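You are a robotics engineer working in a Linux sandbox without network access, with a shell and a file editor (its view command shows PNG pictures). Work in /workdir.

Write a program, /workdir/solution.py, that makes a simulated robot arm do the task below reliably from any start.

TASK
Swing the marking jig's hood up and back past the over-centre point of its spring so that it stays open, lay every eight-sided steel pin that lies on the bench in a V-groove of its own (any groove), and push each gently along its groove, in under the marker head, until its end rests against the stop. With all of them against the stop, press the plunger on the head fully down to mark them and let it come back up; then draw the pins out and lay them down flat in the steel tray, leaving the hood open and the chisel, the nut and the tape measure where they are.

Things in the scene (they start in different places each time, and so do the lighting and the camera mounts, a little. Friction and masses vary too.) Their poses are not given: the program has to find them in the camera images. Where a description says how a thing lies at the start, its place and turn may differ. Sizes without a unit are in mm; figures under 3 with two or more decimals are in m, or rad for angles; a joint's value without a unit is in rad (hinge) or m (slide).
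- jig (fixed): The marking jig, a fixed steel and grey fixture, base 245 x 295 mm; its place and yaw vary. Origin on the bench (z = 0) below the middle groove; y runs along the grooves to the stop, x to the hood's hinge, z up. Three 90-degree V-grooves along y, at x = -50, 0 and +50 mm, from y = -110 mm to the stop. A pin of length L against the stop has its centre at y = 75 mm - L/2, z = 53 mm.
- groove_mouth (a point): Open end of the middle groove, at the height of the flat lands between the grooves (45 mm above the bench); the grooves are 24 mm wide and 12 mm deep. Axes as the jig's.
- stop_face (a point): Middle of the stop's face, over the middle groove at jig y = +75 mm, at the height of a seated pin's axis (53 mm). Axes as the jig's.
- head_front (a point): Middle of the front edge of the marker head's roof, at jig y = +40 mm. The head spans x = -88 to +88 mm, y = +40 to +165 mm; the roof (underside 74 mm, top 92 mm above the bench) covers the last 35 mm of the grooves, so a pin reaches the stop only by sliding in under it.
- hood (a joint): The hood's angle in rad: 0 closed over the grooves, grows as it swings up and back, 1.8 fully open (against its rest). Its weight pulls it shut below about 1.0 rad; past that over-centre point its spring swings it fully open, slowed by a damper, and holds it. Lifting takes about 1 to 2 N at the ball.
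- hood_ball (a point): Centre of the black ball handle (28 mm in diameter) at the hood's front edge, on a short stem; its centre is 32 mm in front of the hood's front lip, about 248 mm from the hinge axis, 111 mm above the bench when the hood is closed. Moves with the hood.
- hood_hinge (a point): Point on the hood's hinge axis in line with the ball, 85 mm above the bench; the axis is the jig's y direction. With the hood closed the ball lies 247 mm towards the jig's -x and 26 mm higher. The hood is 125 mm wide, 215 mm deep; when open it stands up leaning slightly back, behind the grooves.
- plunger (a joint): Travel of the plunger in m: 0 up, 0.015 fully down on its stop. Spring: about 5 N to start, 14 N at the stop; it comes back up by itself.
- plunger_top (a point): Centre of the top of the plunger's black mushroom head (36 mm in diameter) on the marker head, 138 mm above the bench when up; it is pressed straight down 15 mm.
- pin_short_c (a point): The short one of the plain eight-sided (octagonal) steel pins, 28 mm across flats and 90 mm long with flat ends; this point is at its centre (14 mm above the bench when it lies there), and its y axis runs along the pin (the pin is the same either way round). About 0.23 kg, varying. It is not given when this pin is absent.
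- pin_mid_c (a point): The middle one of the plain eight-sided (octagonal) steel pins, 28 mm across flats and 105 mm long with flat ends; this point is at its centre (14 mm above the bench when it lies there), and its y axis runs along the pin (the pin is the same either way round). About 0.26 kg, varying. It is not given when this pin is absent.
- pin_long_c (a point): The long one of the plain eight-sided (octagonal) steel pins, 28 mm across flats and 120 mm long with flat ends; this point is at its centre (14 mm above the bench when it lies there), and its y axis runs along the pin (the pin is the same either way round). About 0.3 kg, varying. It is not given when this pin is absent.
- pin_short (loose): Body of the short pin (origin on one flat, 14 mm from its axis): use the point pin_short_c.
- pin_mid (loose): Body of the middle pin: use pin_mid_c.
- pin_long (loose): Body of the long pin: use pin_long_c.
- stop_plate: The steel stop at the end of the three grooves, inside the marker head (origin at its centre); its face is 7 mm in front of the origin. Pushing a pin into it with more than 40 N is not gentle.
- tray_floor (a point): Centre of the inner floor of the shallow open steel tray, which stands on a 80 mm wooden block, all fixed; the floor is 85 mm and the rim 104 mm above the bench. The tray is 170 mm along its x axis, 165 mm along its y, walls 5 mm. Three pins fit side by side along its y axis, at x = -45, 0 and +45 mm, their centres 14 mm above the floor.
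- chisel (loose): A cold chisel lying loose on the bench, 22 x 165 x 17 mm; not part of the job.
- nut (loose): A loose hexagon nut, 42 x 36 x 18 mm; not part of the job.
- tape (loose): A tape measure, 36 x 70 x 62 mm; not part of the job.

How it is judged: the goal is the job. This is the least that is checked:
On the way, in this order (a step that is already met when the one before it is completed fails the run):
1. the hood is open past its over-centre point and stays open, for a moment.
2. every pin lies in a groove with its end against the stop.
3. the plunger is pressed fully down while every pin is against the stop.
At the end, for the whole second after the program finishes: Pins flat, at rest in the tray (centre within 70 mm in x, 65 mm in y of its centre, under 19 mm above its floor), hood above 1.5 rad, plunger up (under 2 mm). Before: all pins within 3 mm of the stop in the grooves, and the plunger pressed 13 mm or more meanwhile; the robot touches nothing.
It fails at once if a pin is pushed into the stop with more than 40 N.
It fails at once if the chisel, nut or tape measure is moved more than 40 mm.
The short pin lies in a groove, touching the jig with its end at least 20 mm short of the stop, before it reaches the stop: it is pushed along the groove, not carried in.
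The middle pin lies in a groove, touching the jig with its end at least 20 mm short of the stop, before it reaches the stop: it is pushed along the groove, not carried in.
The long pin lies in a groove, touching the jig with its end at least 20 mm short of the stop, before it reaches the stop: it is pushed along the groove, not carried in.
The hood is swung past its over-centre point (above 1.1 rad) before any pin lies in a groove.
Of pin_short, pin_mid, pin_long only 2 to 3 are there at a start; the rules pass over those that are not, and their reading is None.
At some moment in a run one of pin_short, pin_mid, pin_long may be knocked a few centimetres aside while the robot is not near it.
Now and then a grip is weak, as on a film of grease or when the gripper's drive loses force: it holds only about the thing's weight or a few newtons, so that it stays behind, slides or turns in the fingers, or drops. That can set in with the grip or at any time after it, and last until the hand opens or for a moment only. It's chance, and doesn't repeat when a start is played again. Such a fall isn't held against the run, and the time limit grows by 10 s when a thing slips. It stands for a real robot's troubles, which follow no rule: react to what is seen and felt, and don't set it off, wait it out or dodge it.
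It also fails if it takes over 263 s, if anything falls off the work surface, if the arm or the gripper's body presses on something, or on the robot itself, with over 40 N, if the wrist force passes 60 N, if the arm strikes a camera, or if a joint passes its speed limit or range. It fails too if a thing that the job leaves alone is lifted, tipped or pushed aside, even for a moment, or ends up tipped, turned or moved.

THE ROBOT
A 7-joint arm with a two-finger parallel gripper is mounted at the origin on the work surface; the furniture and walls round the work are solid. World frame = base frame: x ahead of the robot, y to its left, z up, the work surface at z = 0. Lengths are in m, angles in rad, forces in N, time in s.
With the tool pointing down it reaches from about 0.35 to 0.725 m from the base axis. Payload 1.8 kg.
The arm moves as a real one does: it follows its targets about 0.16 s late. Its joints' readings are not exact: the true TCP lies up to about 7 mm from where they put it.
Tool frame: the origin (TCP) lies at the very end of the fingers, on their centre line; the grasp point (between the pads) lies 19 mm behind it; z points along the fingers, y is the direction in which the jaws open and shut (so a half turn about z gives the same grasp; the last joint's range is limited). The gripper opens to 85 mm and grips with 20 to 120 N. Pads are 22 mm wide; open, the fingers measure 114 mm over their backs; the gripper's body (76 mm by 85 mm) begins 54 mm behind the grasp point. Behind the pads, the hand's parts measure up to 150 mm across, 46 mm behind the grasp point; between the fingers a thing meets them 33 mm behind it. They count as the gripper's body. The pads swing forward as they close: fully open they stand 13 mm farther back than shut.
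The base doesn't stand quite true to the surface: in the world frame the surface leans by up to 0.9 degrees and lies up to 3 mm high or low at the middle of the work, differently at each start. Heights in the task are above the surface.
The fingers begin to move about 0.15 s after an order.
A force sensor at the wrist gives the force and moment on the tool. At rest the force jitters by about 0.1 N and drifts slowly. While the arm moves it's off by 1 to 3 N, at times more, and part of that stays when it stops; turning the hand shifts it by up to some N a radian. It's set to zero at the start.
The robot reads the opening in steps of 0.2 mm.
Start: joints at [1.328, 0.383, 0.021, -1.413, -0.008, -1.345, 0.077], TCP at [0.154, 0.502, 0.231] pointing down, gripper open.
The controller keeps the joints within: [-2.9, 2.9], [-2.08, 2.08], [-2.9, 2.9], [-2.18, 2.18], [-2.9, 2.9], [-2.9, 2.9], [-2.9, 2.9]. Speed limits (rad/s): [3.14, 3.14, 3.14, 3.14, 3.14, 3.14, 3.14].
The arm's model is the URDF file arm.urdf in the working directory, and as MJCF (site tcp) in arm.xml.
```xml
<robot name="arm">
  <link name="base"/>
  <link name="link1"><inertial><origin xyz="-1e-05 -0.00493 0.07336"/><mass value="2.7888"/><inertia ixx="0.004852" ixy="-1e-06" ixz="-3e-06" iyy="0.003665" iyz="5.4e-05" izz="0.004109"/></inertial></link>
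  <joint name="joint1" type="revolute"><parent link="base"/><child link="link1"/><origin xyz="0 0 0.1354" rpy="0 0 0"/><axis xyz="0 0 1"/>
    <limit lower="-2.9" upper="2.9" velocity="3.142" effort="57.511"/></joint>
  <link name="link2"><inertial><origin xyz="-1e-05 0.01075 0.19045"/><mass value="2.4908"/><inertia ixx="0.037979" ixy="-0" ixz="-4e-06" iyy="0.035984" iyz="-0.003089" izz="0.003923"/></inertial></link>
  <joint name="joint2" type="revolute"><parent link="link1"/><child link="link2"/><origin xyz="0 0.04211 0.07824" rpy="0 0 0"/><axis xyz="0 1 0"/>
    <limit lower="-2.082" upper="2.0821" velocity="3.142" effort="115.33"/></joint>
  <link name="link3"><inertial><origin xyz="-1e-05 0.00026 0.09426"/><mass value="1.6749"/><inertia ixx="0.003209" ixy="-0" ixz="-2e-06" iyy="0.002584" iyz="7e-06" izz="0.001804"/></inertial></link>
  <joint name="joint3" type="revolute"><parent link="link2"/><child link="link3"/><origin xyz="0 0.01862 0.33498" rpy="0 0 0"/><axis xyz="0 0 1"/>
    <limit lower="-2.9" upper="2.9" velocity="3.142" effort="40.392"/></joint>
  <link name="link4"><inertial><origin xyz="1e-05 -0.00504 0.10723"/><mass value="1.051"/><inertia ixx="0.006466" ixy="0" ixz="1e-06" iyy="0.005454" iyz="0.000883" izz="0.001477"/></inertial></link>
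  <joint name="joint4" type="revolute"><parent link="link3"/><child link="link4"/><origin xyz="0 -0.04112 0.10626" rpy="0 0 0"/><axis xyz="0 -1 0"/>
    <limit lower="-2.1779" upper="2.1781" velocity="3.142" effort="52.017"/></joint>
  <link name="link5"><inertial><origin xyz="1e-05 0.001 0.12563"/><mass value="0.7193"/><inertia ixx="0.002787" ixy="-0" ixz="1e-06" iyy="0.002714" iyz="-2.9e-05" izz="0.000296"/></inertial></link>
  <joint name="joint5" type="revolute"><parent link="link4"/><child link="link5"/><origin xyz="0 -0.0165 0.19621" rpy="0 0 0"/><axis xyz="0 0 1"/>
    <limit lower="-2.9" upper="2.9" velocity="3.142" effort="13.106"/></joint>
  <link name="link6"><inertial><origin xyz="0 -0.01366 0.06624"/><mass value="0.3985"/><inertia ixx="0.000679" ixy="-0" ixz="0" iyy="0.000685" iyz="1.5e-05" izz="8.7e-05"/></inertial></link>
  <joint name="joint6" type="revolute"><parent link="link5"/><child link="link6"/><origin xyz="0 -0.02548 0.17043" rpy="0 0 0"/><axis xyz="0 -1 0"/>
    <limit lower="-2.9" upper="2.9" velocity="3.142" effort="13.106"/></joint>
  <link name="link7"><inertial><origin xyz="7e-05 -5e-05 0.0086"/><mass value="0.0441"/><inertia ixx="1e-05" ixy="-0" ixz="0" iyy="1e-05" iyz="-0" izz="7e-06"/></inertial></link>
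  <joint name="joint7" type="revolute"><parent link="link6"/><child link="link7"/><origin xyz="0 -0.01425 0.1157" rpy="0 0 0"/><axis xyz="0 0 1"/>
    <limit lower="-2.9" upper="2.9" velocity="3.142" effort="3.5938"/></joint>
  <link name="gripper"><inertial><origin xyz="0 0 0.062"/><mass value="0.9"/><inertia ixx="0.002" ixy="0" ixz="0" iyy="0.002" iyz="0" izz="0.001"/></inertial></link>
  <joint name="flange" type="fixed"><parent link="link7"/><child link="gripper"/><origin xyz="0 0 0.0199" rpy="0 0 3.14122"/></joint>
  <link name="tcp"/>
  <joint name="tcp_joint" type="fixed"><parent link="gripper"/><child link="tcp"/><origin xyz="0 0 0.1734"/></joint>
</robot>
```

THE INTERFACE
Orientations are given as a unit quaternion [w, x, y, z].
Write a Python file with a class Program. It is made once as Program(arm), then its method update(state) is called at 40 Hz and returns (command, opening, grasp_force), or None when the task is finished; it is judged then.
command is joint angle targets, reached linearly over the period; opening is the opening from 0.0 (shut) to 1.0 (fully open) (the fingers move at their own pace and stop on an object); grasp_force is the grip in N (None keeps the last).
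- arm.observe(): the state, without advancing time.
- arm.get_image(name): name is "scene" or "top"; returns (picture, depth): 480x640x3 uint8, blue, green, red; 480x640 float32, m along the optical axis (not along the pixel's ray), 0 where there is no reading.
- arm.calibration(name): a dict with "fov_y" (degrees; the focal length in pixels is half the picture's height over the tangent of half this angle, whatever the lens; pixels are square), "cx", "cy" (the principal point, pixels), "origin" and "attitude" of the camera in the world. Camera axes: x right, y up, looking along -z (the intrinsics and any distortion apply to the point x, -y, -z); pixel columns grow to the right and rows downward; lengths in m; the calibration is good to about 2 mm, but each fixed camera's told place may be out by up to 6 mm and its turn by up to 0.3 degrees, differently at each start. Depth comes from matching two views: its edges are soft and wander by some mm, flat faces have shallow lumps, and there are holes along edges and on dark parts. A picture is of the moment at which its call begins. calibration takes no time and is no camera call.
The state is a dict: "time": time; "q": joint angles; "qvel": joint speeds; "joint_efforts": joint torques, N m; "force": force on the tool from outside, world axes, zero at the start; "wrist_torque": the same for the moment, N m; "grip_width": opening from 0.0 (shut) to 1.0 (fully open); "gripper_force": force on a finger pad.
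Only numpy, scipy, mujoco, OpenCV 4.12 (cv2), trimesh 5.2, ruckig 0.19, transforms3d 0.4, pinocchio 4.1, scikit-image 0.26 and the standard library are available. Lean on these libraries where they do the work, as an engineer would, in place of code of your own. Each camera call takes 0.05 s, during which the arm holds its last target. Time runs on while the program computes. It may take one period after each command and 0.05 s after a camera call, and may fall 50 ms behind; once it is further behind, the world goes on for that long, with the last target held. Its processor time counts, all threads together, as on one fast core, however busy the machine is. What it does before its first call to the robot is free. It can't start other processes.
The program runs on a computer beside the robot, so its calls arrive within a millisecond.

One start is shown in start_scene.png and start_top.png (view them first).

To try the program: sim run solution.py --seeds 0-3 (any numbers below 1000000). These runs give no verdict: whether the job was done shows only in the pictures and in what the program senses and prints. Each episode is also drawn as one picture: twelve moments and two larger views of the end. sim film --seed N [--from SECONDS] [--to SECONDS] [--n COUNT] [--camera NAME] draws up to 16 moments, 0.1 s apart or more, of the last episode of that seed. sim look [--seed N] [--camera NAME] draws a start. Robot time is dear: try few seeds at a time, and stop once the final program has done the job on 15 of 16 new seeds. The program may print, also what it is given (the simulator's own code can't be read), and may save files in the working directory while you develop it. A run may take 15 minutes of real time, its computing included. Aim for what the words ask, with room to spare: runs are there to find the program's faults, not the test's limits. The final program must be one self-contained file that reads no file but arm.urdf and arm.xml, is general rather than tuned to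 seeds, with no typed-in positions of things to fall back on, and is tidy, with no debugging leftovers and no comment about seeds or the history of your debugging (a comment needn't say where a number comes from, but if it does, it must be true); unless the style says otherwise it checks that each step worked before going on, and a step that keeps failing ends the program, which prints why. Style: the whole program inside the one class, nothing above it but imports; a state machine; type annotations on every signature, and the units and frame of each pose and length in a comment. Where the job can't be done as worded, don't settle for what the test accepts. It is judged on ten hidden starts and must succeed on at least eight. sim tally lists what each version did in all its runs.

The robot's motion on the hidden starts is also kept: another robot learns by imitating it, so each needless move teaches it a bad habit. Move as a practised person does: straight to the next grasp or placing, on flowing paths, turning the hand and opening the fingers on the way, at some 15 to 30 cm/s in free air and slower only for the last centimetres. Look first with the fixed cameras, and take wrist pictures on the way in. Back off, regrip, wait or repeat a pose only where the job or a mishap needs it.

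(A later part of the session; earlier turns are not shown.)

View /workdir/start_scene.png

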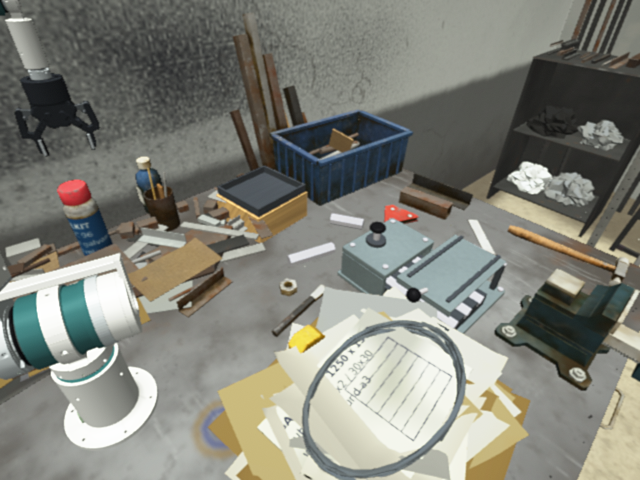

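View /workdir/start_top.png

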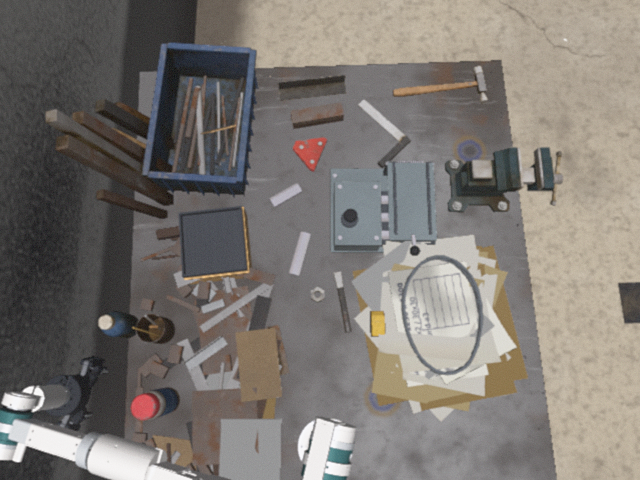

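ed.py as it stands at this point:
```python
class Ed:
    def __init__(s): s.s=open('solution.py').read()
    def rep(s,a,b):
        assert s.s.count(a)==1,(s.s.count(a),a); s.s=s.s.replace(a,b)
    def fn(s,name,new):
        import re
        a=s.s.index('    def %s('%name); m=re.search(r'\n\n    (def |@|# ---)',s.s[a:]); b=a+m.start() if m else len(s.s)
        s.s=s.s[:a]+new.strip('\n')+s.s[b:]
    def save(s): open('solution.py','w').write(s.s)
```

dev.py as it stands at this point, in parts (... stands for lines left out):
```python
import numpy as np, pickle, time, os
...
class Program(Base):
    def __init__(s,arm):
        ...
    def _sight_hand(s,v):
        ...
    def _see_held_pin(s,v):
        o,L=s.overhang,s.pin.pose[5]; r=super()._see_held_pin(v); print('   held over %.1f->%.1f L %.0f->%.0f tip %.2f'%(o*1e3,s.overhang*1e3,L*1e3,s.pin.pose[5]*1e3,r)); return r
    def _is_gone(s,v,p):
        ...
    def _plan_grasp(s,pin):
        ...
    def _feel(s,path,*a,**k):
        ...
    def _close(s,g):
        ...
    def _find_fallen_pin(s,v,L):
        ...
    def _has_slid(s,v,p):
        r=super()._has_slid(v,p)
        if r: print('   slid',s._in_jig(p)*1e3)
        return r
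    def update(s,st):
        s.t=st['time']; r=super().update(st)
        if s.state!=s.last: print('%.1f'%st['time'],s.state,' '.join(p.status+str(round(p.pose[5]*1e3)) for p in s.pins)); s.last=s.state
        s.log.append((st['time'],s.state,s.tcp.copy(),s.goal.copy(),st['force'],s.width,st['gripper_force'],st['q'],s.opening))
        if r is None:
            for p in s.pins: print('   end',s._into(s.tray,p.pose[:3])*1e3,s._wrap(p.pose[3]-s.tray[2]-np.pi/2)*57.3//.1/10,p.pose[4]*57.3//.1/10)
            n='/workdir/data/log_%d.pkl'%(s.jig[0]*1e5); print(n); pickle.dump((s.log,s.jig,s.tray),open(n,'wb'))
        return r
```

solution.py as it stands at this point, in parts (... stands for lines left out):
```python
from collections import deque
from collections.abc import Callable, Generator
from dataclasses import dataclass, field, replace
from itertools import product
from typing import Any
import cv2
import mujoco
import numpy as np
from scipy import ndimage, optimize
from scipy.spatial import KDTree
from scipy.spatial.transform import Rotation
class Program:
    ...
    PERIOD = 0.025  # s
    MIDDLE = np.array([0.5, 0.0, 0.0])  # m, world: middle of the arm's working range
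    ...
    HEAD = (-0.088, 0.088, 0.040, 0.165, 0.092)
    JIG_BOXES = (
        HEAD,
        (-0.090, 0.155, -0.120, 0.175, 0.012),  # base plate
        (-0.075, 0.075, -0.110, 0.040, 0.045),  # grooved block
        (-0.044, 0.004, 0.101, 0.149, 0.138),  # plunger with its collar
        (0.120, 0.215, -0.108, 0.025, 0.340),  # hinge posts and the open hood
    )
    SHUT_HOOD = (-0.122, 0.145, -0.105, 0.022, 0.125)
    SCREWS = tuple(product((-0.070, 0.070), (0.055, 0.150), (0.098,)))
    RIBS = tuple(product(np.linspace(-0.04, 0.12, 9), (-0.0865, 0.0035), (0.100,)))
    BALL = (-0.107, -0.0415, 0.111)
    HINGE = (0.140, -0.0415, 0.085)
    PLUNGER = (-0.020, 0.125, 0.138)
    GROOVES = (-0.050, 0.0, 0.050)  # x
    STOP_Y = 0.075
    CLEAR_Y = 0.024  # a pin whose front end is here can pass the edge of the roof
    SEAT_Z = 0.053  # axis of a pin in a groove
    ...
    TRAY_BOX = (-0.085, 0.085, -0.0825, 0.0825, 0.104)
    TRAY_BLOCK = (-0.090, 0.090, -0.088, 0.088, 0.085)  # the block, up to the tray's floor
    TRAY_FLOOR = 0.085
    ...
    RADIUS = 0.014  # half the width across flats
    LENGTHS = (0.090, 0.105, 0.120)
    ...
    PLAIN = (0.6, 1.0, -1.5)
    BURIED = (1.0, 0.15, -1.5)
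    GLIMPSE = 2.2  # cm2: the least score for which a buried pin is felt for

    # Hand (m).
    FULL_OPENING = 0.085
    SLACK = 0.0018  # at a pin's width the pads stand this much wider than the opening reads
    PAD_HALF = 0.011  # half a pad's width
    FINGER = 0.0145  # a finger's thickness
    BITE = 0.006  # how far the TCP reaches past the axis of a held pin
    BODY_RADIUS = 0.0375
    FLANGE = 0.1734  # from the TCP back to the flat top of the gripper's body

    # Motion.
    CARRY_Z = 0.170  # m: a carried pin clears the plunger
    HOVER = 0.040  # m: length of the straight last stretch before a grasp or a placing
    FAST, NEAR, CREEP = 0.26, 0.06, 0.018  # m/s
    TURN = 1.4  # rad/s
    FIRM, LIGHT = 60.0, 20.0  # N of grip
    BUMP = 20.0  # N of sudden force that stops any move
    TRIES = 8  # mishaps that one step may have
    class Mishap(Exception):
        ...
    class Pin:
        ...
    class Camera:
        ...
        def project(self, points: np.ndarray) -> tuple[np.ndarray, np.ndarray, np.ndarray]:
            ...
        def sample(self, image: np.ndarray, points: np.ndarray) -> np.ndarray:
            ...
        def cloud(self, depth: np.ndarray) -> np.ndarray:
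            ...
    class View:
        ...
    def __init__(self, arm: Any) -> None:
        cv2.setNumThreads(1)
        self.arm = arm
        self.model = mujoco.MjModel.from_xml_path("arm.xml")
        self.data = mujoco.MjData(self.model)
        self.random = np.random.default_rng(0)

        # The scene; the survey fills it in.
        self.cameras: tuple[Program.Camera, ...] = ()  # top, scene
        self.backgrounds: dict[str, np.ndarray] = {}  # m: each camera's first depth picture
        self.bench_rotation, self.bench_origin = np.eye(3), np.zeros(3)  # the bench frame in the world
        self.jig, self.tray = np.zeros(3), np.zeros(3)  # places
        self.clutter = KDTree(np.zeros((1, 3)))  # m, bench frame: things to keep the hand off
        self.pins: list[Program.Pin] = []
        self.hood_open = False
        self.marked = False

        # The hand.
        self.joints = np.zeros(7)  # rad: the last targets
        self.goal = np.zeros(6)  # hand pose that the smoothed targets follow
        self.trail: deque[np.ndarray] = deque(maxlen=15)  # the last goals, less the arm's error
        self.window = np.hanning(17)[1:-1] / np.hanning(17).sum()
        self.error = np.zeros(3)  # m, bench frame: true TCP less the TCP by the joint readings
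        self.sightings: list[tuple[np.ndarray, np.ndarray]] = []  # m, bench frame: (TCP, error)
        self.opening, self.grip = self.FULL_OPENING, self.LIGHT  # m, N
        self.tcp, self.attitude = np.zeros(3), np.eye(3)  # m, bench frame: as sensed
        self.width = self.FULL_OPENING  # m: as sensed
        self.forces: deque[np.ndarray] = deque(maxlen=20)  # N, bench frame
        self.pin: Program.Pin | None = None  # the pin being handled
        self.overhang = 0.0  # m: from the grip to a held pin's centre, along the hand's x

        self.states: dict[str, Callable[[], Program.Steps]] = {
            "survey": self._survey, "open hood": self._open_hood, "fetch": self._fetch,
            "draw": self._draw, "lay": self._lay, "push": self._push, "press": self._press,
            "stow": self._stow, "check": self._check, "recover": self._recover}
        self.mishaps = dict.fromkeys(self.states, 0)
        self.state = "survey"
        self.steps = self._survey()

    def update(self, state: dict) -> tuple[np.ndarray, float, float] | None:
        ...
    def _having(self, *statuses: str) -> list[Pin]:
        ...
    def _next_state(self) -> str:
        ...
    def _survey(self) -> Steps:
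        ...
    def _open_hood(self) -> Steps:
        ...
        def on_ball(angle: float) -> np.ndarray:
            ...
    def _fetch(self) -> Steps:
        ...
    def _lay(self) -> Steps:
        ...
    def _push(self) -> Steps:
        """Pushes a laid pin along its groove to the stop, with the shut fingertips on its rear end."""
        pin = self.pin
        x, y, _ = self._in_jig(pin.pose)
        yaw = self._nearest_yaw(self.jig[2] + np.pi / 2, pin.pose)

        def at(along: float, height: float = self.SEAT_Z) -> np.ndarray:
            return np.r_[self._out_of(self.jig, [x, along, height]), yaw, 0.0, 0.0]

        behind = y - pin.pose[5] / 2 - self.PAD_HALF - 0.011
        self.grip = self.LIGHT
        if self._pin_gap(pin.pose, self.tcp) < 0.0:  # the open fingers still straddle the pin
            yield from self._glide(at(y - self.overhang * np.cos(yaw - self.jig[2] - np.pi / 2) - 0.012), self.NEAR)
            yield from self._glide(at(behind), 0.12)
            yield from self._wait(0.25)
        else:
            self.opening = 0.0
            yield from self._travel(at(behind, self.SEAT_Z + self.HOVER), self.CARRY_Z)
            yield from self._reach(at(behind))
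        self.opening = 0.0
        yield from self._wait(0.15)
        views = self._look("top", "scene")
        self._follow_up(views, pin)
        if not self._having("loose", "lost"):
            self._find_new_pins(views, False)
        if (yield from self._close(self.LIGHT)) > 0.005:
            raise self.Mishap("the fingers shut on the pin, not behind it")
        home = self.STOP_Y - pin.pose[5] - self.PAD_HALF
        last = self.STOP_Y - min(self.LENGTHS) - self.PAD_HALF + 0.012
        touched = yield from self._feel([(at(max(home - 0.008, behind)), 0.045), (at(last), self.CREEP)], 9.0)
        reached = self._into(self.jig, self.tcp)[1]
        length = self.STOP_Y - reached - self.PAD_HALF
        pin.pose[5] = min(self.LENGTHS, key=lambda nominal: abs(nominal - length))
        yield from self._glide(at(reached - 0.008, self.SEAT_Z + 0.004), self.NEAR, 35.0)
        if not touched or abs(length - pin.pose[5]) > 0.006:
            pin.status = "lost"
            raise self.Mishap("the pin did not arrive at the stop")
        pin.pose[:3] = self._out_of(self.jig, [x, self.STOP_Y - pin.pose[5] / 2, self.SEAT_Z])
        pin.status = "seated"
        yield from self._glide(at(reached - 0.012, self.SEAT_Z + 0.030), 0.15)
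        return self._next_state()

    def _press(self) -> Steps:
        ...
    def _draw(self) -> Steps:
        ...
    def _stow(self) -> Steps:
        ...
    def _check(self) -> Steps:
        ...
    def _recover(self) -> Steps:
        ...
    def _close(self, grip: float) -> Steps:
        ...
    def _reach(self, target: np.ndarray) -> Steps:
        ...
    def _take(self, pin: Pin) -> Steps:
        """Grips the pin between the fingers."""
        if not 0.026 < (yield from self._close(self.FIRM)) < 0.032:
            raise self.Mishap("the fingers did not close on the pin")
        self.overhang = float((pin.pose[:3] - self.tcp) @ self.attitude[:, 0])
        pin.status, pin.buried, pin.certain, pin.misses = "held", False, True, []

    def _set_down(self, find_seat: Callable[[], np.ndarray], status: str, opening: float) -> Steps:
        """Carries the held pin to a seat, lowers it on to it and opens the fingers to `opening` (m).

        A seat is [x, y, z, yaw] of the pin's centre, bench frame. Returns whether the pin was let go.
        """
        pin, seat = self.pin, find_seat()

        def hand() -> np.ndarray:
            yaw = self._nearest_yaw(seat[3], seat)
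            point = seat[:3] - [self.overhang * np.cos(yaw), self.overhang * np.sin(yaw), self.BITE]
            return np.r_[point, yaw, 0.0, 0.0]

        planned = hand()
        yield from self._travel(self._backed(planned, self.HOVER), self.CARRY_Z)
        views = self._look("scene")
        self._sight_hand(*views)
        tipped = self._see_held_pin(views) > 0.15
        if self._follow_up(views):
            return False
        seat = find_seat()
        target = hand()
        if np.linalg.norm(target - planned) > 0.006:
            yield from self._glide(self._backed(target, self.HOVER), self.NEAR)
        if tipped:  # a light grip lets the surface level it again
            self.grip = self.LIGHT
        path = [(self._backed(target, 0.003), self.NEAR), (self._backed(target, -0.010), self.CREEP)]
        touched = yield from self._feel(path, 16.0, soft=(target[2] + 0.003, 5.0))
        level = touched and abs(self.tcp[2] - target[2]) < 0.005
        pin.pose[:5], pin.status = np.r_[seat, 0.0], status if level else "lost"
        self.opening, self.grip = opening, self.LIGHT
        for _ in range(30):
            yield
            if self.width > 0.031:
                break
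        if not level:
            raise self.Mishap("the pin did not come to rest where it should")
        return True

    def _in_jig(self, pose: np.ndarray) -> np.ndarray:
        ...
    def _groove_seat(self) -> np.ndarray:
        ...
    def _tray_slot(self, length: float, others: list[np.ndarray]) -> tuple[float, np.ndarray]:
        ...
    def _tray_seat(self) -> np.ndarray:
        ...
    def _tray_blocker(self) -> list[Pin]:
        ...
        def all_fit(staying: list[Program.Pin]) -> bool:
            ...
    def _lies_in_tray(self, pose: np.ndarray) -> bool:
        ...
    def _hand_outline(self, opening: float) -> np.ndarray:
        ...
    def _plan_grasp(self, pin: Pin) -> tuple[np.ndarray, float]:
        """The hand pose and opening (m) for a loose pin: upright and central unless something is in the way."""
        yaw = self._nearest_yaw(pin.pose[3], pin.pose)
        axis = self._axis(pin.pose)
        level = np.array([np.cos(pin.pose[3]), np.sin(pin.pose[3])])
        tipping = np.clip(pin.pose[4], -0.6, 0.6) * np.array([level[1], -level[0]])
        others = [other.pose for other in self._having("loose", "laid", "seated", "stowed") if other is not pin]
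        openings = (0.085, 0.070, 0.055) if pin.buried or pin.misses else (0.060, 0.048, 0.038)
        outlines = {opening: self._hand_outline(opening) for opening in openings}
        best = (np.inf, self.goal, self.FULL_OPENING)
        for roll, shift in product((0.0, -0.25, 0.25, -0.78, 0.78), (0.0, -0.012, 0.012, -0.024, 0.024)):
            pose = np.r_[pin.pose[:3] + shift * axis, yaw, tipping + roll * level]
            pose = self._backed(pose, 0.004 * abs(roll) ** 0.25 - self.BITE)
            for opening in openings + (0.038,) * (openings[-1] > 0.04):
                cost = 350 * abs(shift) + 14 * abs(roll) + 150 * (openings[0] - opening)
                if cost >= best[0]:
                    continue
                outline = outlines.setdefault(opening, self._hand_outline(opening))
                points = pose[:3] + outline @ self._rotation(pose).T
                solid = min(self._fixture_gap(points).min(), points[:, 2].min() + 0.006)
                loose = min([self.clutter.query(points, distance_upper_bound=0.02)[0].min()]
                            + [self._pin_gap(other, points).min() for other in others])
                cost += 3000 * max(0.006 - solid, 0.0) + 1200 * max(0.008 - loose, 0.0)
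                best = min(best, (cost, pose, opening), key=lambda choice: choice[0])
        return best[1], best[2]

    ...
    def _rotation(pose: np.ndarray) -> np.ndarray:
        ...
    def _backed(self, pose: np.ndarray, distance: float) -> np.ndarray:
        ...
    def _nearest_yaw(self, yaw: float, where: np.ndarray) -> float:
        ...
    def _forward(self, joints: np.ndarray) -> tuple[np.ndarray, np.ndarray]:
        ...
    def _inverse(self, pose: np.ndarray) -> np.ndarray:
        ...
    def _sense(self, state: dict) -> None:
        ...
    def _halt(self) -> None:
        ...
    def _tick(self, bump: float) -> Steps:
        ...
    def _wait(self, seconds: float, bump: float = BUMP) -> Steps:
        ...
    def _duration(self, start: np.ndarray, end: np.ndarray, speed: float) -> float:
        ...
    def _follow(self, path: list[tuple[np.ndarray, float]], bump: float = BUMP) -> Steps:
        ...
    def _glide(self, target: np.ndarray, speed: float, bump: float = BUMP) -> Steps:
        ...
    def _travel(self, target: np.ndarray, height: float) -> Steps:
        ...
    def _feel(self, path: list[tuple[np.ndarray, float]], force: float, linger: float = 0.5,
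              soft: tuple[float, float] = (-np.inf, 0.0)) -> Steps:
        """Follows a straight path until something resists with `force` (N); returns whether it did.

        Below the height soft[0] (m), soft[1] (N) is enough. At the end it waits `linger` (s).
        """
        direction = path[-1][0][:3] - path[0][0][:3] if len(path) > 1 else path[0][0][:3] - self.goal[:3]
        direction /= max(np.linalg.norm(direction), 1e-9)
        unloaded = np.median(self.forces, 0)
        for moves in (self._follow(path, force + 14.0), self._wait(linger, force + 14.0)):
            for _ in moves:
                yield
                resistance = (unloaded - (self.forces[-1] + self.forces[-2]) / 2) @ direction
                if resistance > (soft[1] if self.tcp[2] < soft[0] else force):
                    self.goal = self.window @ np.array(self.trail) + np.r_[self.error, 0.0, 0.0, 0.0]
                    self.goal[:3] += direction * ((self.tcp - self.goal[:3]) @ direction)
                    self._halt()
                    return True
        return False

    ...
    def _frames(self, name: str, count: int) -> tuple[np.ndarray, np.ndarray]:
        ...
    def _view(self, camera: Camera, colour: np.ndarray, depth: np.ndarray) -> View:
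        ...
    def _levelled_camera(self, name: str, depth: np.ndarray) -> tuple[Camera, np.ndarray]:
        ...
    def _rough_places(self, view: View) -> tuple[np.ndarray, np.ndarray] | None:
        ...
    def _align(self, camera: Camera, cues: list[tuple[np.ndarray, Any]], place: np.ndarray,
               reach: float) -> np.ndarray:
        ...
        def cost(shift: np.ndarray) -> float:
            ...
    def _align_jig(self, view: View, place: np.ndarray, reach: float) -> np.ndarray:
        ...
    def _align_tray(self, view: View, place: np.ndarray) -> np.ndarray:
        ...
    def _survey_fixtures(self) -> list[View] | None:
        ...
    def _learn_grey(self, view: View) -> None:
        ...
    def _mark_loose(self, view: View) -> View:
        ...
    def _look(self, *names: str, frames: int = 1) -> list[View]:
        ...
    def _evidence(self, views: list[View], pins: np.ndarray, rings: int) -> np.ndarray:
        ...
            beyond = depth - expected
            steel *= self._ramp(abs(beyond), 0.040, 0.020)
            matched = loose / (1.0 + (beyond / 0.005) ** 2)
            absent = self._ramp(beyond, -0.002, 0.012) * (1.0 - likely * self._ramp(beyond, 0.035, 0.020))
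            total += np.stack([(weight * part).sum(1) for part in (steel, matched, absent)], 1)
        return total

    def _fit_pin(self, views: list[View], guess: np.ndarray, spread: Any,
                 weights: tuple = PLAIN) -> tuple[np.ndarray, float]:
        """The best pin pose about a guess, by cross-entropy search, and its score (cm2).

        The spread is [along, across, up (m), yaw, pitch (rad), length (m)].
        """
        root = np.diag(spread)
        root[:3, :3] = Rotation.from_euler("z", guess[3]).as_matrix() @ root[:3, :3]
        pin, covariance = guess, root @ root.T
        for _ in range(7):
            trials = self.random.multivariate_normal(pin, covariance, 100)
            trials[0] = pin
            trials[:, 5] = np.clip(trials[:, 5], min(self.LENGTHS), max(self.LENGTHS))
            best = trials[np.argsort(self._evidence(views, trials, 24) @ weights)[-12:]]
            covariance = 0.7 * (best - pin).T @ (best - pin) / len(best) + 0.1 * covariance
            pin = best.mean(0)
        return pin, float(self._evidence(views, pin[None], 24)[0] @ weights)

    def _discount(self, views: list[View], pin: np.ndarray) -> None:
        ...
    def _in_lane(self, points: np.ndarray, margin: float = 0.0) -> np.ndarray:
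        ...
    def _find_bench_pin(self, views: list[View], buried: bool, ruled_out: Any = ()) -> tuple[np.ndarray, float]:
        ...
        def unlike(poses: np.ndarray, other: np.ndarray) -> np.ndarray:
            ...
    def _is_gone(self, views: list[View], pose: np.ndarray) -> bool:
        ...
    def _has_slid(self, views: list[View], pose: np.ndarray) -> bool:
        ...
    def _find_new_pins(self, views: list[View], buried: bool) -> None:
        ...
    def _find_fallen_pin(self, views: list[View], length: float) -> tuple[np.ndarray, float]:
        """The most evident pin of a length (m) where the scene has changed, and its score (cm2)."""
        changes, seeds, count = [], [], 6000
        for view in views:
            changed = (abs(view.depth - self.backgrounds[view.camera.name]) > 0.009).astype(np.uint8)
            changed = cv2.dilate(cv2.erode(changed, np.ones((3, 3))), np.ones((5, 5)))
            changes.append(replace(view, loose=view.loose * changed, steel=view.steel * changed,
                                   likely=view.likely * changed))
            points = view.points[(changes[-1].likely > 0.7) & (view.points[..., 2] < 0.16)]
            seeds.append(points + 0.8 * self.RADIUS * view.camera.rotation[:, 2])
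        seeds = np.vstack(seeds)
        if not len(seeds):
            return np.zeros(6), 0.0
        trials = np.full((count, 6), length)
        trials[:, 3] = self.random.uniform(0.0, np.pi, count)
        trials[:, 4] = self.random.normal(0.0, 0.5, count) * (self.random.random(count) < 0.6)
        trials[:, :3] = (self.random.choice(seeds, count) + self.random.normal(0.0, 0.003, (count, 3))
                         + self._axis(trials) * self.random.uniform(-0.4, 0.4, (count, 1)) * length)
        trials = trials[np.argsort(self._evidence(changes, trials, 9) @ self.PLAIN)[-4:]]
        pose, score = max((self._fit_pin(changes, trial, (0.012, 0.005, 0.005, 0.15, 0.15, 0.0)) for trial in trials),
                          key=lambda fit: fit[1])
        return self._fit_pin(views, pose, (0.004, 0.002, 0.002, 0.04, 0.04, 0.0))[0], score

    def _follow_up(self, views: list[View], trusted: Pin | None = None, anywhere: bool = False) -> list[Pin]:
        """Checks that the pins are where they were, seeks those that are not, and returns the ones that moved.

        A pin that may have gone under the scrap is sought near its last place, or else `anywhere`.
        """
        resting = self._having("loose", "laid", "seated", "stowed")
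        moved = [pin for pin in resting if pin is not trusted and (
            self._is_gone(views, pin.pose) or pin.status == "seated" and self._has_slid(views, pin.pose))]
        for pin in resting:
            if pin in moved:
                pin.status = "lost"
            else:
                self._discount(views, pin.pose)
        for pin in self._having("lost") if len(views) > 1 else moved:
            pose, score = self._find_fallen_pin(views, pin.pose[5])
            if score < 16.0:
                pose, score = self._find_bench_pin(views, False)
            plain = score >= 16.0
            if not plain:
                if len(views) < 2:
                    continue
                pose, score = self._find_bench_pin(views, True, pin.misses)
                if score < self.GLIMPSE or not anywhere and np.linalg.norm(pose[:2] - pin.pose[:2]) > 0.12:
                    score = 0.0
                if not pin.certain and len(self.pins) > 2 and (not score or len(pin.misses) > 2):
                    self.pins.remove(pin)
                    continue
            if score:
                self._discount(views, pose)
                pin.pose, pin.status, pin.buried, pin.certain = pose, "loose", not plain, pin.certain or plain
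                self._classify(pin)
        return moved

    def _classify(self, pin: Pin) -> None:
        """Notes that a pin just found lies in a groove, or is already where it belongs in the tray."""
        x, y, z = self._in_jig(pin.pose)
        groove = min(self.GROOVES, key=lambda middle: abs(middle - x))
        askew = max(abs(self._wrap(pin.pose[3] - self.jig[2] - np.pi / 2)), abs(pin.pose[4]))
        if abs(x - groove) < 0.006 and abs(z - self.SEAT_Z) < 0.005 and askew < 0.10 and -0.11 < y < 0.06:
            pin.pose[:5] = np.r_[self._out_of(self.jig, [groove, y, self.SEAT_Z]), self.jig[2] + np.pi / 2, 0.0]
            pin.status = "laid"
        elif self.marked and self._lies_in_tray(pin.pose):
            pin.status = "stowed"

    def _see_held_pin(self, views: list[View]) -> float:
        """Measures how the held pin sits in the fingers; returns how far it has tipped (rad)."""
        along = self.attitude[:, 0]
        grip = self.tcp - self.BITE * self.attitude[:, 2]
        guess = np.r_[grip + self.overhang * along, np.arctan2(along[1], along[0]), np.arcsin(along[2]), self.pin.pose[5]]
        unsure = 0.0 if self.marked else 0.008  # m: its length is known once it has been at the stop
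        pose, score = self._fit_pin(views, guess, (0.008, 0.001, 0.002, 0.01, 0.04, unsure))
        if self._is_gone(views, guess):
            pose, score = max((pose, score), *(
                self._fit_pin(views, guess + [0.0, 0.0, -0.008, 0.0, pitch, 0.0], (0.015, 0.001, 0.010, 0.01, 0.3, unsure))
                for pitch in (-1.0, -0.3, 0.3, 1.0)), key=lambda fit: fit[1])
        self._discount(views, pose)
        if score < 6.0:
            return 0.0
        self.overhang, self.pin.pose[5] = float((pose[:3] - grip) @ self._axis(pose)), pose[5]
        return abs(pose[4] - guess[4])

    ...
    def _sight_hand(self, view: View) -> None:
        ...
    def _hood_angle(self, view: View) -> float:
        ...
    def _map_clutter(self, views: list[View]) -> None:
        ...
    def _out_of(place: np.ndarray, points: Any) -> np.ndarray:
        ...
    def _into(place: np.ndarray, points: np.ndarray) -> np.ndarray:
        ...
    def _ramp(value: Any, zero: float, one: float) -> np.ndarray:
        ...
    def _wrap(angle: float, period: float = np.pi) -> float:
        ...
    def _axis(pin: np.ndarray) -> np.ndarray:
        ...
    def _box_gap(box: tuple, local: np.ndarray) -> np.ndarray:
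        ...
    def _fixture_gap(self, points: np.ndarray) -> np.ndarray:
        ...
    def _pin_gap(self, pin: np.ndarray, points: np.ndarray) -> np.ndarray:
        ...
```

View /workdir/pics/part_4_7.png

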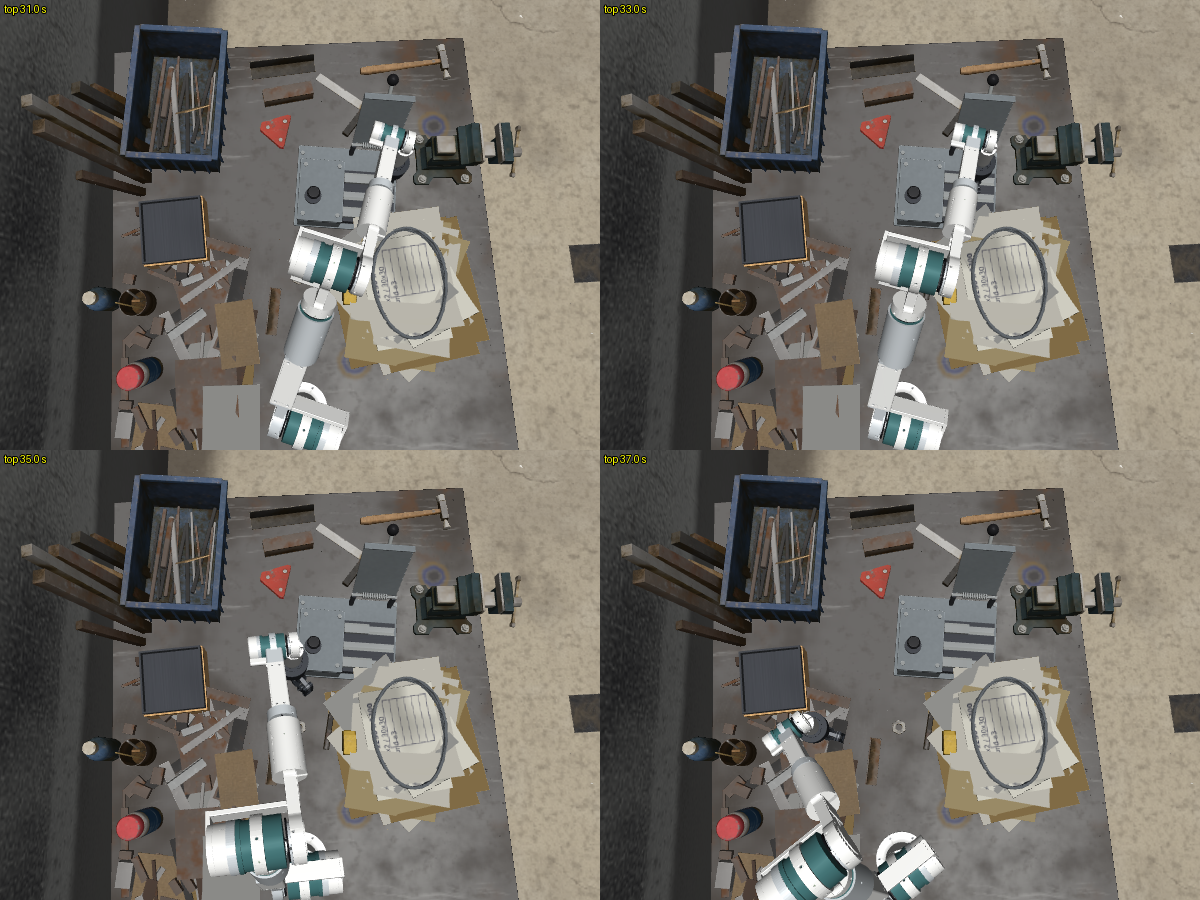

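```bash
cd /workdir; python - <<'E'
from ed import Ed
e=Ed()
e.rep('''- self.PAD_HALF + 0.012
        touched = yield from self._feel([(at(max(home - 0.008, behind)), 0.045), (at(last), self.CREEP)], 9.0)''','''- self.PAD_HALF + 0.030  # the arm gives that much
        touched = yield from self._feel([(at(max(home - 0.004, behind)), self.NEAR), (at(last), 0.03)], 4.5)''')
e.rep("        length = self.STOP_Y - reached - self.PAD_HALF\n","        length = self.STOP_Y - reached - self.PAD_HALF - 0.001\n")
e.rep('''        yield from self._glide(at(reached - 0.008, self.SEAT_Z + 0.004), self.NEAR, 35.0)
''','''        yield from self._glide(at(reached - 0.008, self.SEAT_Z + 0.002), self.NEAR)
''')
e.rep('''        unloaded = np.median(self.forces, 0)
''','''        unloaded, progress = np.median(self.forces, 0), deque(maxlen=3)
''')
e.rep('''                if resistance > (soft[1] if self.tcp[2] < soft[0] else force):
''','''                excess = resistance - (soft[1] if self.tcp[2] < soft[0] else force)
                progress.append(self.tcp @ direction)
                if excess > 5.0 or excess > 0.0 and progress[-1] - progress[0] < 0.0006:
''')
e.rep("until something resists with `force` (N)","until something holds the hand back with `force` (N)")
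e.rep("        self.overhang = 0.0  # m: from the grip to a held pin's centre, along the hand's x\n","        self.overhang = 0.0  # m: from the grip to a held pin's centre, along the hand's x\n        self.bite = self.BITE  # m: how far the TCP reaches past the held pin's axis\n")
e.rep("how far the TCP reaches past the axis of a held pin","how far the TCP should reach past the axis of a pin")
e.rep("        self.overhang = float((pin.pose[:3] - self.tcp) @ self.attitude[:, 0])\n","        self.overhang, _, self.bite = (pin.pose[:3] - self.tcp) @ self.attitude * [1.0, 1.0, -1.0]\n")
e.rep("self.overhang * np.sin(yaw), self.BITE]","self.overhang * np.sin(yaw), self.bite]")
e.rep("grip = self.tcp - self.BITE * self.attitude[:, 2]","grip = self.tcp - self.bite * self.attitude[:, 2]")
e.rep("        return abs(pose[4] - guess[4])","        self.bite = float(np.clip((self.tcp - pose[:3] + self.overhang * self._axis(pose)) @ self.attitude[:, 2],\n                                  self.bite - 0.006, self.bite + 0.001))  # a pin only ever sags\n        return abs(pose[4] - guess[4])")
e.rep("soft=(target[2] + 0.003, 5.0)","soft=(target[2] + 0.006, 4.5)")
e.rep("abs(self.tcp[2] - target[2]) < 0.005\n        pin.pose","abs(self.tcp[2] - target[2]) < 0.007\n        pin.pose")
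e.rep("(0.0, -0.25, 0.25, -0.78, 0.78)","(0.0, -0.18, 0.18, -0.35, 0.35)")
e.rep("0.004 * abs(roll) ** 0.25 - self.BITE","0.008 * abs(roll) - self.BITE")
e.rep("14 * abs(roll)","25 * abs(roll)")
e.rep("points[:, 2].min() + 0.006)","points[:, 2].min() + 0.008)")
e.rep('''            best = trials[np.argsort(self._evidence(views, trials, 24) @ weights)[-12:]]
''','''            best = trials[np.argsort(self._score(views, trials, 24, weights))[-12:]]
''')
e.rep("float(self._evidence(views, pin[None], 24)[0] @ weights)","float(self._score(views, pin[None], 24, weights)[0])")
e.rep("np.argsort(self._evidence(changes, trials, 9) @ self.PLAIN)","np.argsort(self._score(changes, trials, 9, self.PLAIN))")
e.rep("    def _fit_pin(",'''    def _score(self, views: list[View], pins: np.ndarray, rings: int, weights: tuple) -> np.ndarray:
        """The weighted evidence (cm2) for each pin pose, less a penalty for sinking into anything solid."""
        stations = np.linspace(-0.45, 0.45, 5)[:, None] * (self._axis(pins) * pins[:, 5:6])[:, None] + pins[:, None, :3]
        sunk = np.maximum(0.007 - self._fixture_gap(stations), 0.012 - stations[..., 2]).max(1)
        return self._evidence(views, pins, rings) @ weights - 3000.0 * np.maximum(sunk, 0.0)

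    def _fit_pin(''')
e.rep("    def _follow_up(",'''    def _find_grooved_pin(self, views: list[View], length: float) -> tuple[np.ndarray, float]:
        """The most evident pin of a length (m) lying in a groove, and its score (cm2)."""
        centres = [*product(self.GROOVES, np.arange(self.STOP_Y - length / 2, -0.11, -0.002), [self.SEAT_Z])]
        trials = np.c_[self._out_of(self.jig, centres), np.tile([self.jig[2] + np.pi / 2, 0.0, length], (len(centres), 1))]
        scores = self._evidence(views, trials, 48) @ self.PLAIN
        return trials[np.argmax(scores)], float(scores.max())

    def _follow_up(''')
e.rep('''            pose, score = self._find_fallen_pin(views, pin.pose[5])
''','''            pose, score = self._find_fallen_pin(views, pin.pose[5])
            grooved = self._find_grooved_pin(views, pin.pose[5])
            if grooved[1] > 0.85 * score:
                pose, score = grooved
''')
e.rep('''        x, y, z = self._in_jig(pin.pose)
        groove =''','''        for level in (0.0, self.HEAD[4], self.TRAY_FLOOR):
            if abs(pin.pose[2] - level - self.RADIUS) < 0.0035 and abs(pin.pose[4]) < 0.08:
                pin.pose[2], pin.pose[4] = level + self.RADIUS, 0.0
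        x, y, z = self._in_jig(pin.pose)
        groove =''')
e.save()
s=open('dev.py').read()
s=s.replace("s.log=[];","s.log=[]; s.looks=[]; s.pics=[];")
s=s.replace("    def update(","""    def _frames(s,n,c):
        r=super()._frames(n,c); s.pics.append((n,r[0].astype(np.uint8),r[1])); return r
    def _look(s,*a,**k):
        s.pics=[]; r=super()._look(*a,**k); s.looks.append((s.t,s.state,s.pics,[(p.pose.copy(),p.status) for p in s.pins],s.tcp.copy(),s.attitude.copy())); return r
    def _find_grooved_pin(s,v,L):
        p,sc=super()._find_grooved_pin(v,L); print('   grooved',s._in_jig(p)*1e3,'%.1f'%sc); return p,sc
    def update(""").replace("pickle.dump((s.log,s.jig,s.tray),open(n,'wb'))","pickle.dump((s.log,s.jig,s.tray),open(n,'wb')); pickle.dump((s.looks,[vars(c) for c in s.cameras],s.backgrounds,s.jig,s.tray),open(n.replace('log','looks'),'wb'))")
s=s.replace("o,L=s.overhang,","b=s.bite; o,L=s.overhang,").replace("tip %.2f'%(","tip %.2f bite %.1f->%.1f'%(").replace("s.pin.pose[5]*1e3,r))","s.pin.pose[5]*1e3,r,b*1e3,s.bite*1e3))")
s=s.replace("r=super().update(st)","r=super().update(st) if sum(s.mishaps.values())<5 else None")
open('dev.py','w').write(s)
E
df -h /workdir | tail -1; time sim run dev.py --seeds 2,3,6,7
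```

```text
/dev/vda        252G  4.0G   78G   5% /
seed 2: ran (77.81 s, 0.36 s of it while the program computed)
  peaks (forces smoothed over 0.04 s; joint_speed as a share of its limit): {'wrist_N': 26.98, 'joint_speed': 0.6}
  printed:
       sight [-2.6  1.8 -3.6] d [-2.6  1.8 -3.6]  hood 0.08
    0.0 survey loose103 loose92 loose97
    0.6 open hood loose103 loose92 loose97
       sight [ 2.   5.6 -3.9] d [ 4.5  3.8 -0.4]  hood 0.08
       grasp [ 577.9   57.8   14.  3050.3    0.    91.8] [ 0.  0. -6.] [-5.2  0.   0. ] 0.06
    8.4 fetch loose103 loose92 loose97
       sight [-0.8  5.2 -4.6] d [-2.7 -0.4 -0.7]  hood 1.83
    12.3 lay loose103 held92 loose97
       held over -0.8->1.0 L 92->91 tip 0.04 bite 5.3->3.7
       felt [-49. -22.  49.] F [0.5 1.5 6.3]
    15.7 push loose103 laid91 loose97
       felt [-51.6 -26.9  54.8] F [ 1.5 -6.1 -0.3]
       grasp [ 655.2  125.    14.  2089.4    0.   102.5] [ 0.  0. -6.] [119.7   0.    0. ] 0.06
    19.1 fetch loose103 seated90 loose97
    23.3 lay held103 seated90 loose97
    23.6 s, lay: the pin slipped out
    23.6 recover lost103 seated90 loose97
       fallen [ 465.7 -219.8   37.5 1423.3 -154.7  102.5] jig [-93.7 -39.4  37.5] 5.1
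       grooved [ -50.  -108.3   53. ] 0.5
       grasp [ 648.5  124.8   14.  2112.8    0.   104.5] [ 0.  0. -6.] [121.1   0.    0. ] 0.06
    24.8 fetch loose105 seated90 loose97
    27.6 lay held105 seated90 loose97
       held over 0.3->0.9 L 105->107 tip 0.02 bite 5.5->5.3
       felt [ 51.5 -30.3  47.9] F [0.5 0.6 3.7]
    31.3 push laid107 seated90 loose97
       felt [ 48.3 -42.1  55.1] F [ 1.2 -5.4 -0.2]
       grasp [ 386.6  213.7   14.  1444.1    0.    96.5] [ -1.5 -11.9  -6. ] [82.7  0.   0. ] 0.085
    34.9 fetch seated105 seated90 loose97
       sight [-1.   3.6 -2.6] d [-0.2 -1.6  2. ]  hood 1.83
       width 29.0 F [-0.2  0.4  7.8]
    39.7 lay seated105 seated90 held97
       held over 12.2->25.9 L 97->119 tip 0.11 bite 5.5->5.8
       felt [  0.1 -61.3  51.3] F [0.1 0.7 3.1]
    44.0 push seated105 seated90 laid119
       felt [ -1.9 -56.3  55. ] F [ 1.9 -5.8 -0.1]
    47.4 press seated105 seated90 seated120
       felt [-19.6 124.7 122. ] F [-5.3  3.1 24.8]
    50.6 draw seated105 seated90 seated120
    53.6 stow seated105 held90 seated120
       held over 11.9->13.6 L 90->90 tip 0.01 bite 4.8->4.5
       felt [45.6 13.7 94.3] F [-0.4  0.2  4.8]
    58.0 draw seated105 stowed90 seated120
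    62.5 stow seated105 stowed90 held120
       sight [-2.7  7.5 -3.2] d [-1.6  2.  -0. ]  hood 1.83
       held over -0.1->-0.2 L 120->120 tip 0.01 bite 4.9->4.8
       felt [-46.4  -0.1  94.1] F [-0.4  0.5  3.3]
    66.9 draw seated105 stowed90 stowed120
    71.5 stow held105 stowed90 stowed120
       held over 4.5->5.0 L 105->105 tip 0.01 bite 5.3->1.4
       felt [ -1.    5.8 102.1] F [-0.1 -0.1  4. ]
    75.7 check stowed105 stowed90 stowed120
    Done: 3 pins are marked and lie in the tray.
    76.4 done stowed105 stowed90 stowed120
       end [ 1.3  0.1 98.4] 0.6 -1.2
       end [48.5  4.7 98.5] 0.3 -0.2
       end [-45.4   2.2  97.1] 1.4 -0.2
    /workdir/data/log_56358.pkl
seed 3: ran (41.33 s, 0.46 s of it while the program computed)
  peaks (forces smoothed over 0.04 s; joint_speed as a share of its limit): {'wrist_N': 32.03, 'joint_speed': 0.45}
  printed:
       sight [-6.2  0.6 -3. ] d [-6.2  0.6 -3. ]  hood 0.08
    0.0 survey loose118 loose100 loose90
    0.7 open hood loose118 loose100 loose90
       sight [ 0.5  3.4 -0.9] d [6.7 2.8 2.1]  hood 0.08
       grasp [592.6  30.7  14.  -12.3   0.   90.2] [-0.  -0.8 -4.5] [ -0.7 -10.3   0.1] 0.06
    8.7 fetch loose118 loose100 loose90
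       sight [-2.8  3.7 -2.7] d [-3.3  0.3 -1.8]  hood 1.83
    12.5 lay loose118 loose100 held90
       held over -0.2->-2.2 L 90->90 tip 0.06 bite 4.2->3.4
       felt [-50.2 -22.6  50.5] F [-2.1 -0.2  5.5]
    15.8 push loose118 loose100 laid90
       felt [-52.4 -25.7  55.2] F [ 1.4 -7.   0.6]
       grasp [ 656.   101.3   14.  2544.3    0.   118.1] [ 0.  0. -6.] [-34.2   0.    0. ] 0.06
    19.1 fetch loose118 loose100 seated90
       sight [-2.8  3.7 -2.7] d [0. 0. 0.] FAILED hood 1.83
    23.4 lay held118 loose100 seated90
       held over 0.1->-0.6 L 118->119 tip 0.00 bite 5.5->5.0
       felt [ 49.7 -36.1  48.7] F [-2.8 -0.2  3.9]
    26.9 push laid119 loose100 seated90
       felt [ 47.2 -55.3  55.8] F [ 1.8 -6.9  0. ]
       grasp [ 679.   165.2   14.  2770.8    0.   100.4] [ 0.  0. -6.] [-21.2   0.    0. ] 0.048
    30.5 fetch seated120 loose100 seated90
       sight [-2.8  3.7 -2.7] d [0. 0. 0.] FAILED hood 1.82
       felt [136.8 361.7 109.2] F [-5.4 -3.1 22.1]
    33.0 s, fetch: the fingers came down on something
    33.0 recover seated120 lost100 seated90
       fallen [ 444.7 -296.9   42.9 1513.    64.2  100.4] jig [-112.6  -94.2   42.9] 6.4
       grooved [50.  24.8 53. ] -7.3
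       grasp [ 678.7  165.9   14.  2752.1    0.   103.1] [ 0.  0. -6.] [-22.3   0.    0. ] 0.085
    34.2 fetch seated120 loose103 seated90
    35.0 s, fetch: the hand struck something
    35.0 recover seated120 loose103 seated90
       grasp [ 678.7  165.9   14.  2752.1    0.   103.1] [ 0.  0. -6.] [-22.3   0.    0. ] 0.085
    36.0 fetch seated120 loose103 seated90
    36.7 s, fetch: the hand struck something
    36.7 recover seated120 loose103 seated90
       grasp [ 678.7  165.9   14.  2752.1    0.   103.1] [ 0.  0. -6.] [-22.3   0.    0. ] 0.085
    37.6 fetch seated120 loose103 seated90
    38.3 s, fetch: the hand struck something
    38.3 recover seated120 loose103 seated90
       grasp [ 678.7  165.9   14.  2752.1    0.   103.1] [ 0.  0. -6.] [-22.3   0.    0. ] 0.085
    39.3 fetch seated120 loose103 seated90
    40.0 s, fetch: the hand struck something
    40.0 recover seated120 loose103 seated90
       end [-232.2  365.8   53. ] 7.4 0.0
       end [-271.4   11.1   14. ] 73.4 0.0
       end [-131.1  363.8   53. ] 7.4 0.0
    /workdir/data/log_55455.pkl
seed 6: ran (74.34 s, 0.47 s of it while the program computed)
  peaks (forces smoothed over 0.04 s; joint_speed as a share of its limit): {'wrist_N': 25.72, 'joint_speed': 0.35}
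  printed:
       sight [-5.9  2.3 -6. ] d [-5.9  2.3 -6. ]  hood 0.08
    0.0 survey loose91 loose105 loose118
    0.7 open hood loose91 loose105 loose118
       sight [ 0.8  6.1 -4. ] d [6.7 3.8 2.1]  hood 0.08
       grasp [ 635.    28.9   14.  3060.7    0.   105.1] [-0.1 -0.8 -4.5] [ -4.6 -10.3   0.8] 0.048
    8.6 fetch loose91 loose105 loose118
       sight [-2.9  7.4 -6.3] d [-3.6  1.3 -2.3]  hood 1.83
    12.3 lay loose91 held105 loose118
       held over -0.3->-1.6 L 105->103 tip 0.02 bite 4.0->2.1
       felt [-50.9 -29.4  52.4] F [-3.7 -3.3  5.4]
    15.6 push loose91 laid103 loose118
       felt [-52.1 -41.7  55. ] F [  1.3 -10.2  -0.1]
       grasp [ 536.6   73.5   14.  1375.4    0.    90.9] [ 0.  0. -6.] [-101.2    0.     0. ] 0.06
    18.9 fetch loose91 seated105 loose118
       sight [-1.6  5.7 -4.4] d [ 1.2 -1.6  1.9]  hood 1.83
       gone? True [ 536.6   73.5   14.  1375.4    0.    90.9] [ 8.7  6.3 14.3]
       fallen [ 549.1  131.9   13.8 1351.5  -10.7   90.9] jig [-40.5 321.2  13.8] 21.7
       grooved [-50.   27.6  53. ] -1.7
       grasp [ 549.1  131.9   14.  1351.5    0.    90.9] [ 0.  0. -6.] [-102.6    0.     0. ] 0.06
    24.1 lay held91 seated105 loose118
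       held over -0.2->-2.1 L 91->91 tip 0.04 bite 5.4->6.1
       felt [ 48.9 -23.6  48.6] F [-2.8 -3.8  3.7]
    27.7 push laid91 seated105 loose118
       felt [ 47.9 -26.   55.2] F [  1.  -10.3   0.3]
       grasp [ 368.4  216.2   14.  1561.3    0.   117.6] [ 0.  0. -6.] [-90.6   0.    0. ] 0.085
    31.2 fetch seated90 seated105 loose118
       sight [-3.9  4.1 -4.5] d [-1.6 -2.4 -0.3]  hood 1.83
    36.1 lay seated90 seated105 held118
       held over 0.1->-0.9 L 118->119 tip 0.00 bite 5.5->3.2
       felt [ -0.6 -36.9  48.9] F [-2.9 -4.   4.4]
    40.3 push seated90 seated105 laid119
       felt [ -2.3 -56.4  55.3] F [  2.1 -10.1   0.1]
    43.8 press seated90 seated105 seated120
       felt [-19.6 124.6 123.2] F [-6.6 -2.1 23.5]
    47.0 draw seated90 seated105 seated120
    50.0 stow seated90 held105 seated120
       held over -4.7->-5.6 L 105->105 tip 0.06 bite 5.3->6.3
       felt [45.8  5.5 93.9] F [-1.5 -4.9  1. ]
    54.3 draw seated90 stowed105 seated120
    58.8 stow seated90 stowed105 held120
       held over 0.1->-0.5 L 120->120 tip 0.02 bite 5.0->6.0
       felt [-46.3   0.4  92.8] F [-1.4 -3.9  3.3]
    63.2 draw seated90 stowed105 stowed120
    67.8 stow held90 stowed105 stowed120
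       held over -12.3->-15.7 L 90->90 tip 0.02 bite 5.4->6.4
       felt [ 0.1 15.  93.1] F [-1.6 -3.7  4.2]
    72.1 check stowed90 stowed105 stowed120
    Done: 3 pins are marked and lie in the tray.
    72.9 done stowed90 stowed105 stowed120
       end [ 4.5  2.1 98.8] -0.3 1.0
       end [47.   2.4 97.9] 0.7 -1.3
       end [-45.3   4.4  98.3] 0.6 -0.9
    /workdir/data/log_57849.pkl
seed 7: stopped at 56.60 s: the program stopped with an error, or used up its computing time (56.6 s, 1.77 s of it while the program computed)
  peaks (forces smoothed over 0.04 s; joint_speed as a share of its limit): {'wrist_N': 6.65, 'joint_speed': 0.37}
  printed:
    Traceback (most recent call last):
      File "/workdir/dev.py", line 44, in update
        n='/workdir/data/log_%d.pkl'%(s.jig[0]*1e5); print(n); pickle.dump((s.log,s.jig,s.tray),open(n,'wb')); pickle.dump((s.looks,[vars(c) for c in s.cameras],s.backgrounds,s.jig,s.tray),open(n.replace('log','looks'),'wb'))
                                                                                                               ~~~~~~~~~~~^^^^^^^^^^^^^^^^^^^^^^^^^^^^^^^^^^^^^^^^^^^^^^^^^^^^^^^^^^^^^^^^^^^^^^^^^^^^^^^^^^^^^^^^^^^^^^^^^^^^^^^
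    OSError: [Errno 27] File too large
       sight [-2.   4.3 -4.7] d [-2.   4.3 -4.7]  hood 0.08
    0.0 survey loose119 loose104 loose91
    0.6 open hood loose119 loose104 loose91
       sight [ 0.5  4.2 -4.1] d [ 2.4 -0.1  0.6]  hood 0.08
       grasp [ 458.1  107.2   14.  2239.6    0.   119.1] [ 0.  0. -6.] [-51.7   0.    0. ] 0.06
    8.4 fetch loose119 loose104 loose91
    12.5 lay held119 loose104 loose91
       held over -0.7->-0.1 L 119->119 tip 0.04 bite 5.5->5.0
       felt [-50.5 -35.8  48.4] F [-2.6 -1.6  2.1]
    15.9 push laid119 loose104 loose91
       felt [-51.7 -56.1  54.8] F [-0.6 -7.1 -1.2]
       grasp [622.6 140.6  14.  545.7   0.  103.8] [ 0.  0. -6.] [31.3  0.   0. ] 0.06
    19.4 fetch seated120 loose104 loose91
       slid [-50.  15.  53.]
       fallen [ 527.9 -184.2   52.6 1480.5    5.   120. ] jig [-52.3 -23.6  52.6] 26.1
       grooved [-50. -21.  53.] 27.6
    23.8 lay laid120 held104 loose91
       held over -0.0->1.6 L 104->101 tip 0.03 bite 5.3->4.8
       felt [ 50.6 -28.4  48.5] F [-0.4  1.   4.4]
    27.4 push laid120 laid101 loose91
       gone? True [ 629.6 -195.6   53.  1487.5    0.   101. ] [ 1.1  0.3 34.4]
       fallen [ 523.1 -263.1   58.9 1459.   -80.9  101. ] jig [ -50.5 -102.7   58.9] 18.8
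       grooved [ -50.  -103.5   53. ] 12.0
       width 29.0 F [-0.7  0.8 -2.6]
    30.2 s, push: the fingers shut on the pin, not behind it
    30.2 recover laid120 loose101 loose91
       gone? True [ 523.1 -263.1   58.9 1459.   -80.9  101. ] [ 0.6  4.8 18.6]
       fallen [ 446.2 -203.6   38.9 2985.3  115.7  101. ] jig [-132.2  -49.8   38.9] 9.0
       grooved [-50.   24.5  53. ] -7.3
       fallen [ 488.6 -208.7   37.6 1375.1  152.9  101. ] jig [-89.5 -51.3  37.6] 8.2
       grooved [-50.   24.5  53. ] -6.1
       fallen [ 487.6 -222.7   37.5 1366.2   81.3  101. ] jig [-89.2 -65.4  37.5] 7.9
       grooved [-50.   24.5  53. ] -5.0
    39.5 s, recover: a pin is nowhere to be seen
       fallen [ 483.2 -237.3   36.8 1510.4  -43.9  101. ] jig [-92.5 -80.2  36.8] 8.6
       grooved [-50.   24.5  53. ] -6.8
       fallen [ 481.3 -222.8   39.3 1232.     9.8  101. ] jig [-95.5 -66.   39.3] 9.0
       grooved [-50.   24.5  53. ] -3.7
       fallen [ 476.6 -227.6   38.2 1269.4  -17.2  101. ] jig [-99.8 -71.1  38.2] 8.6
       grooved [-50.   20.5  53. ] -5.5
    48.0 s, recover: a pin is nowhere to be seen
       fallen [ 483.3 -204.7   36.6 1257.   192.4  101. ] jig [-95.  -47.8  36.6] 8.8
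       grooved [-50.   24.5  53. ] -5.3
       fallen [ 482.2 -216.3   38.8 1228.1   32.4  101. ] jig [-95.2 -59.4  38.8] 8.3
       grooved [-50.   24.5  53. ] -6.1
       fallen [ 483.9 -229.3   36.7 1534.    16.3  101. ] jig [-92.4 -72.2  36.7] 8.7
       grooved [-50.   24.5  53. ] -5.1
    56.4 s, recover: a pin is nowhere to be seen
    Giving up: 'recover' keeps failing (a pin is nowhere to be seen).
       end [  -2.4 -529.9   53. ] -10.4 0.0
       end [ -17.7 -610.1   58.9] -12.1 -4.7
       end [-137.1 -117.2   14. ] 64.9 0.0
    /workdir/data/log_58200.pkl
seed 2 drawn, picture: /workdir/pics/film_91_2.png
seed 3 drawn, picture: /workdir/pics/film_91_3.png
seed 6 drawn, picture: /workdir/pics/film_91_6.png
seed 7 drawn, picture: /workdir/pics/film_91_7.png
4 run

real	6m6.792s
user	0m0.055s
sys	0m0.028s
```

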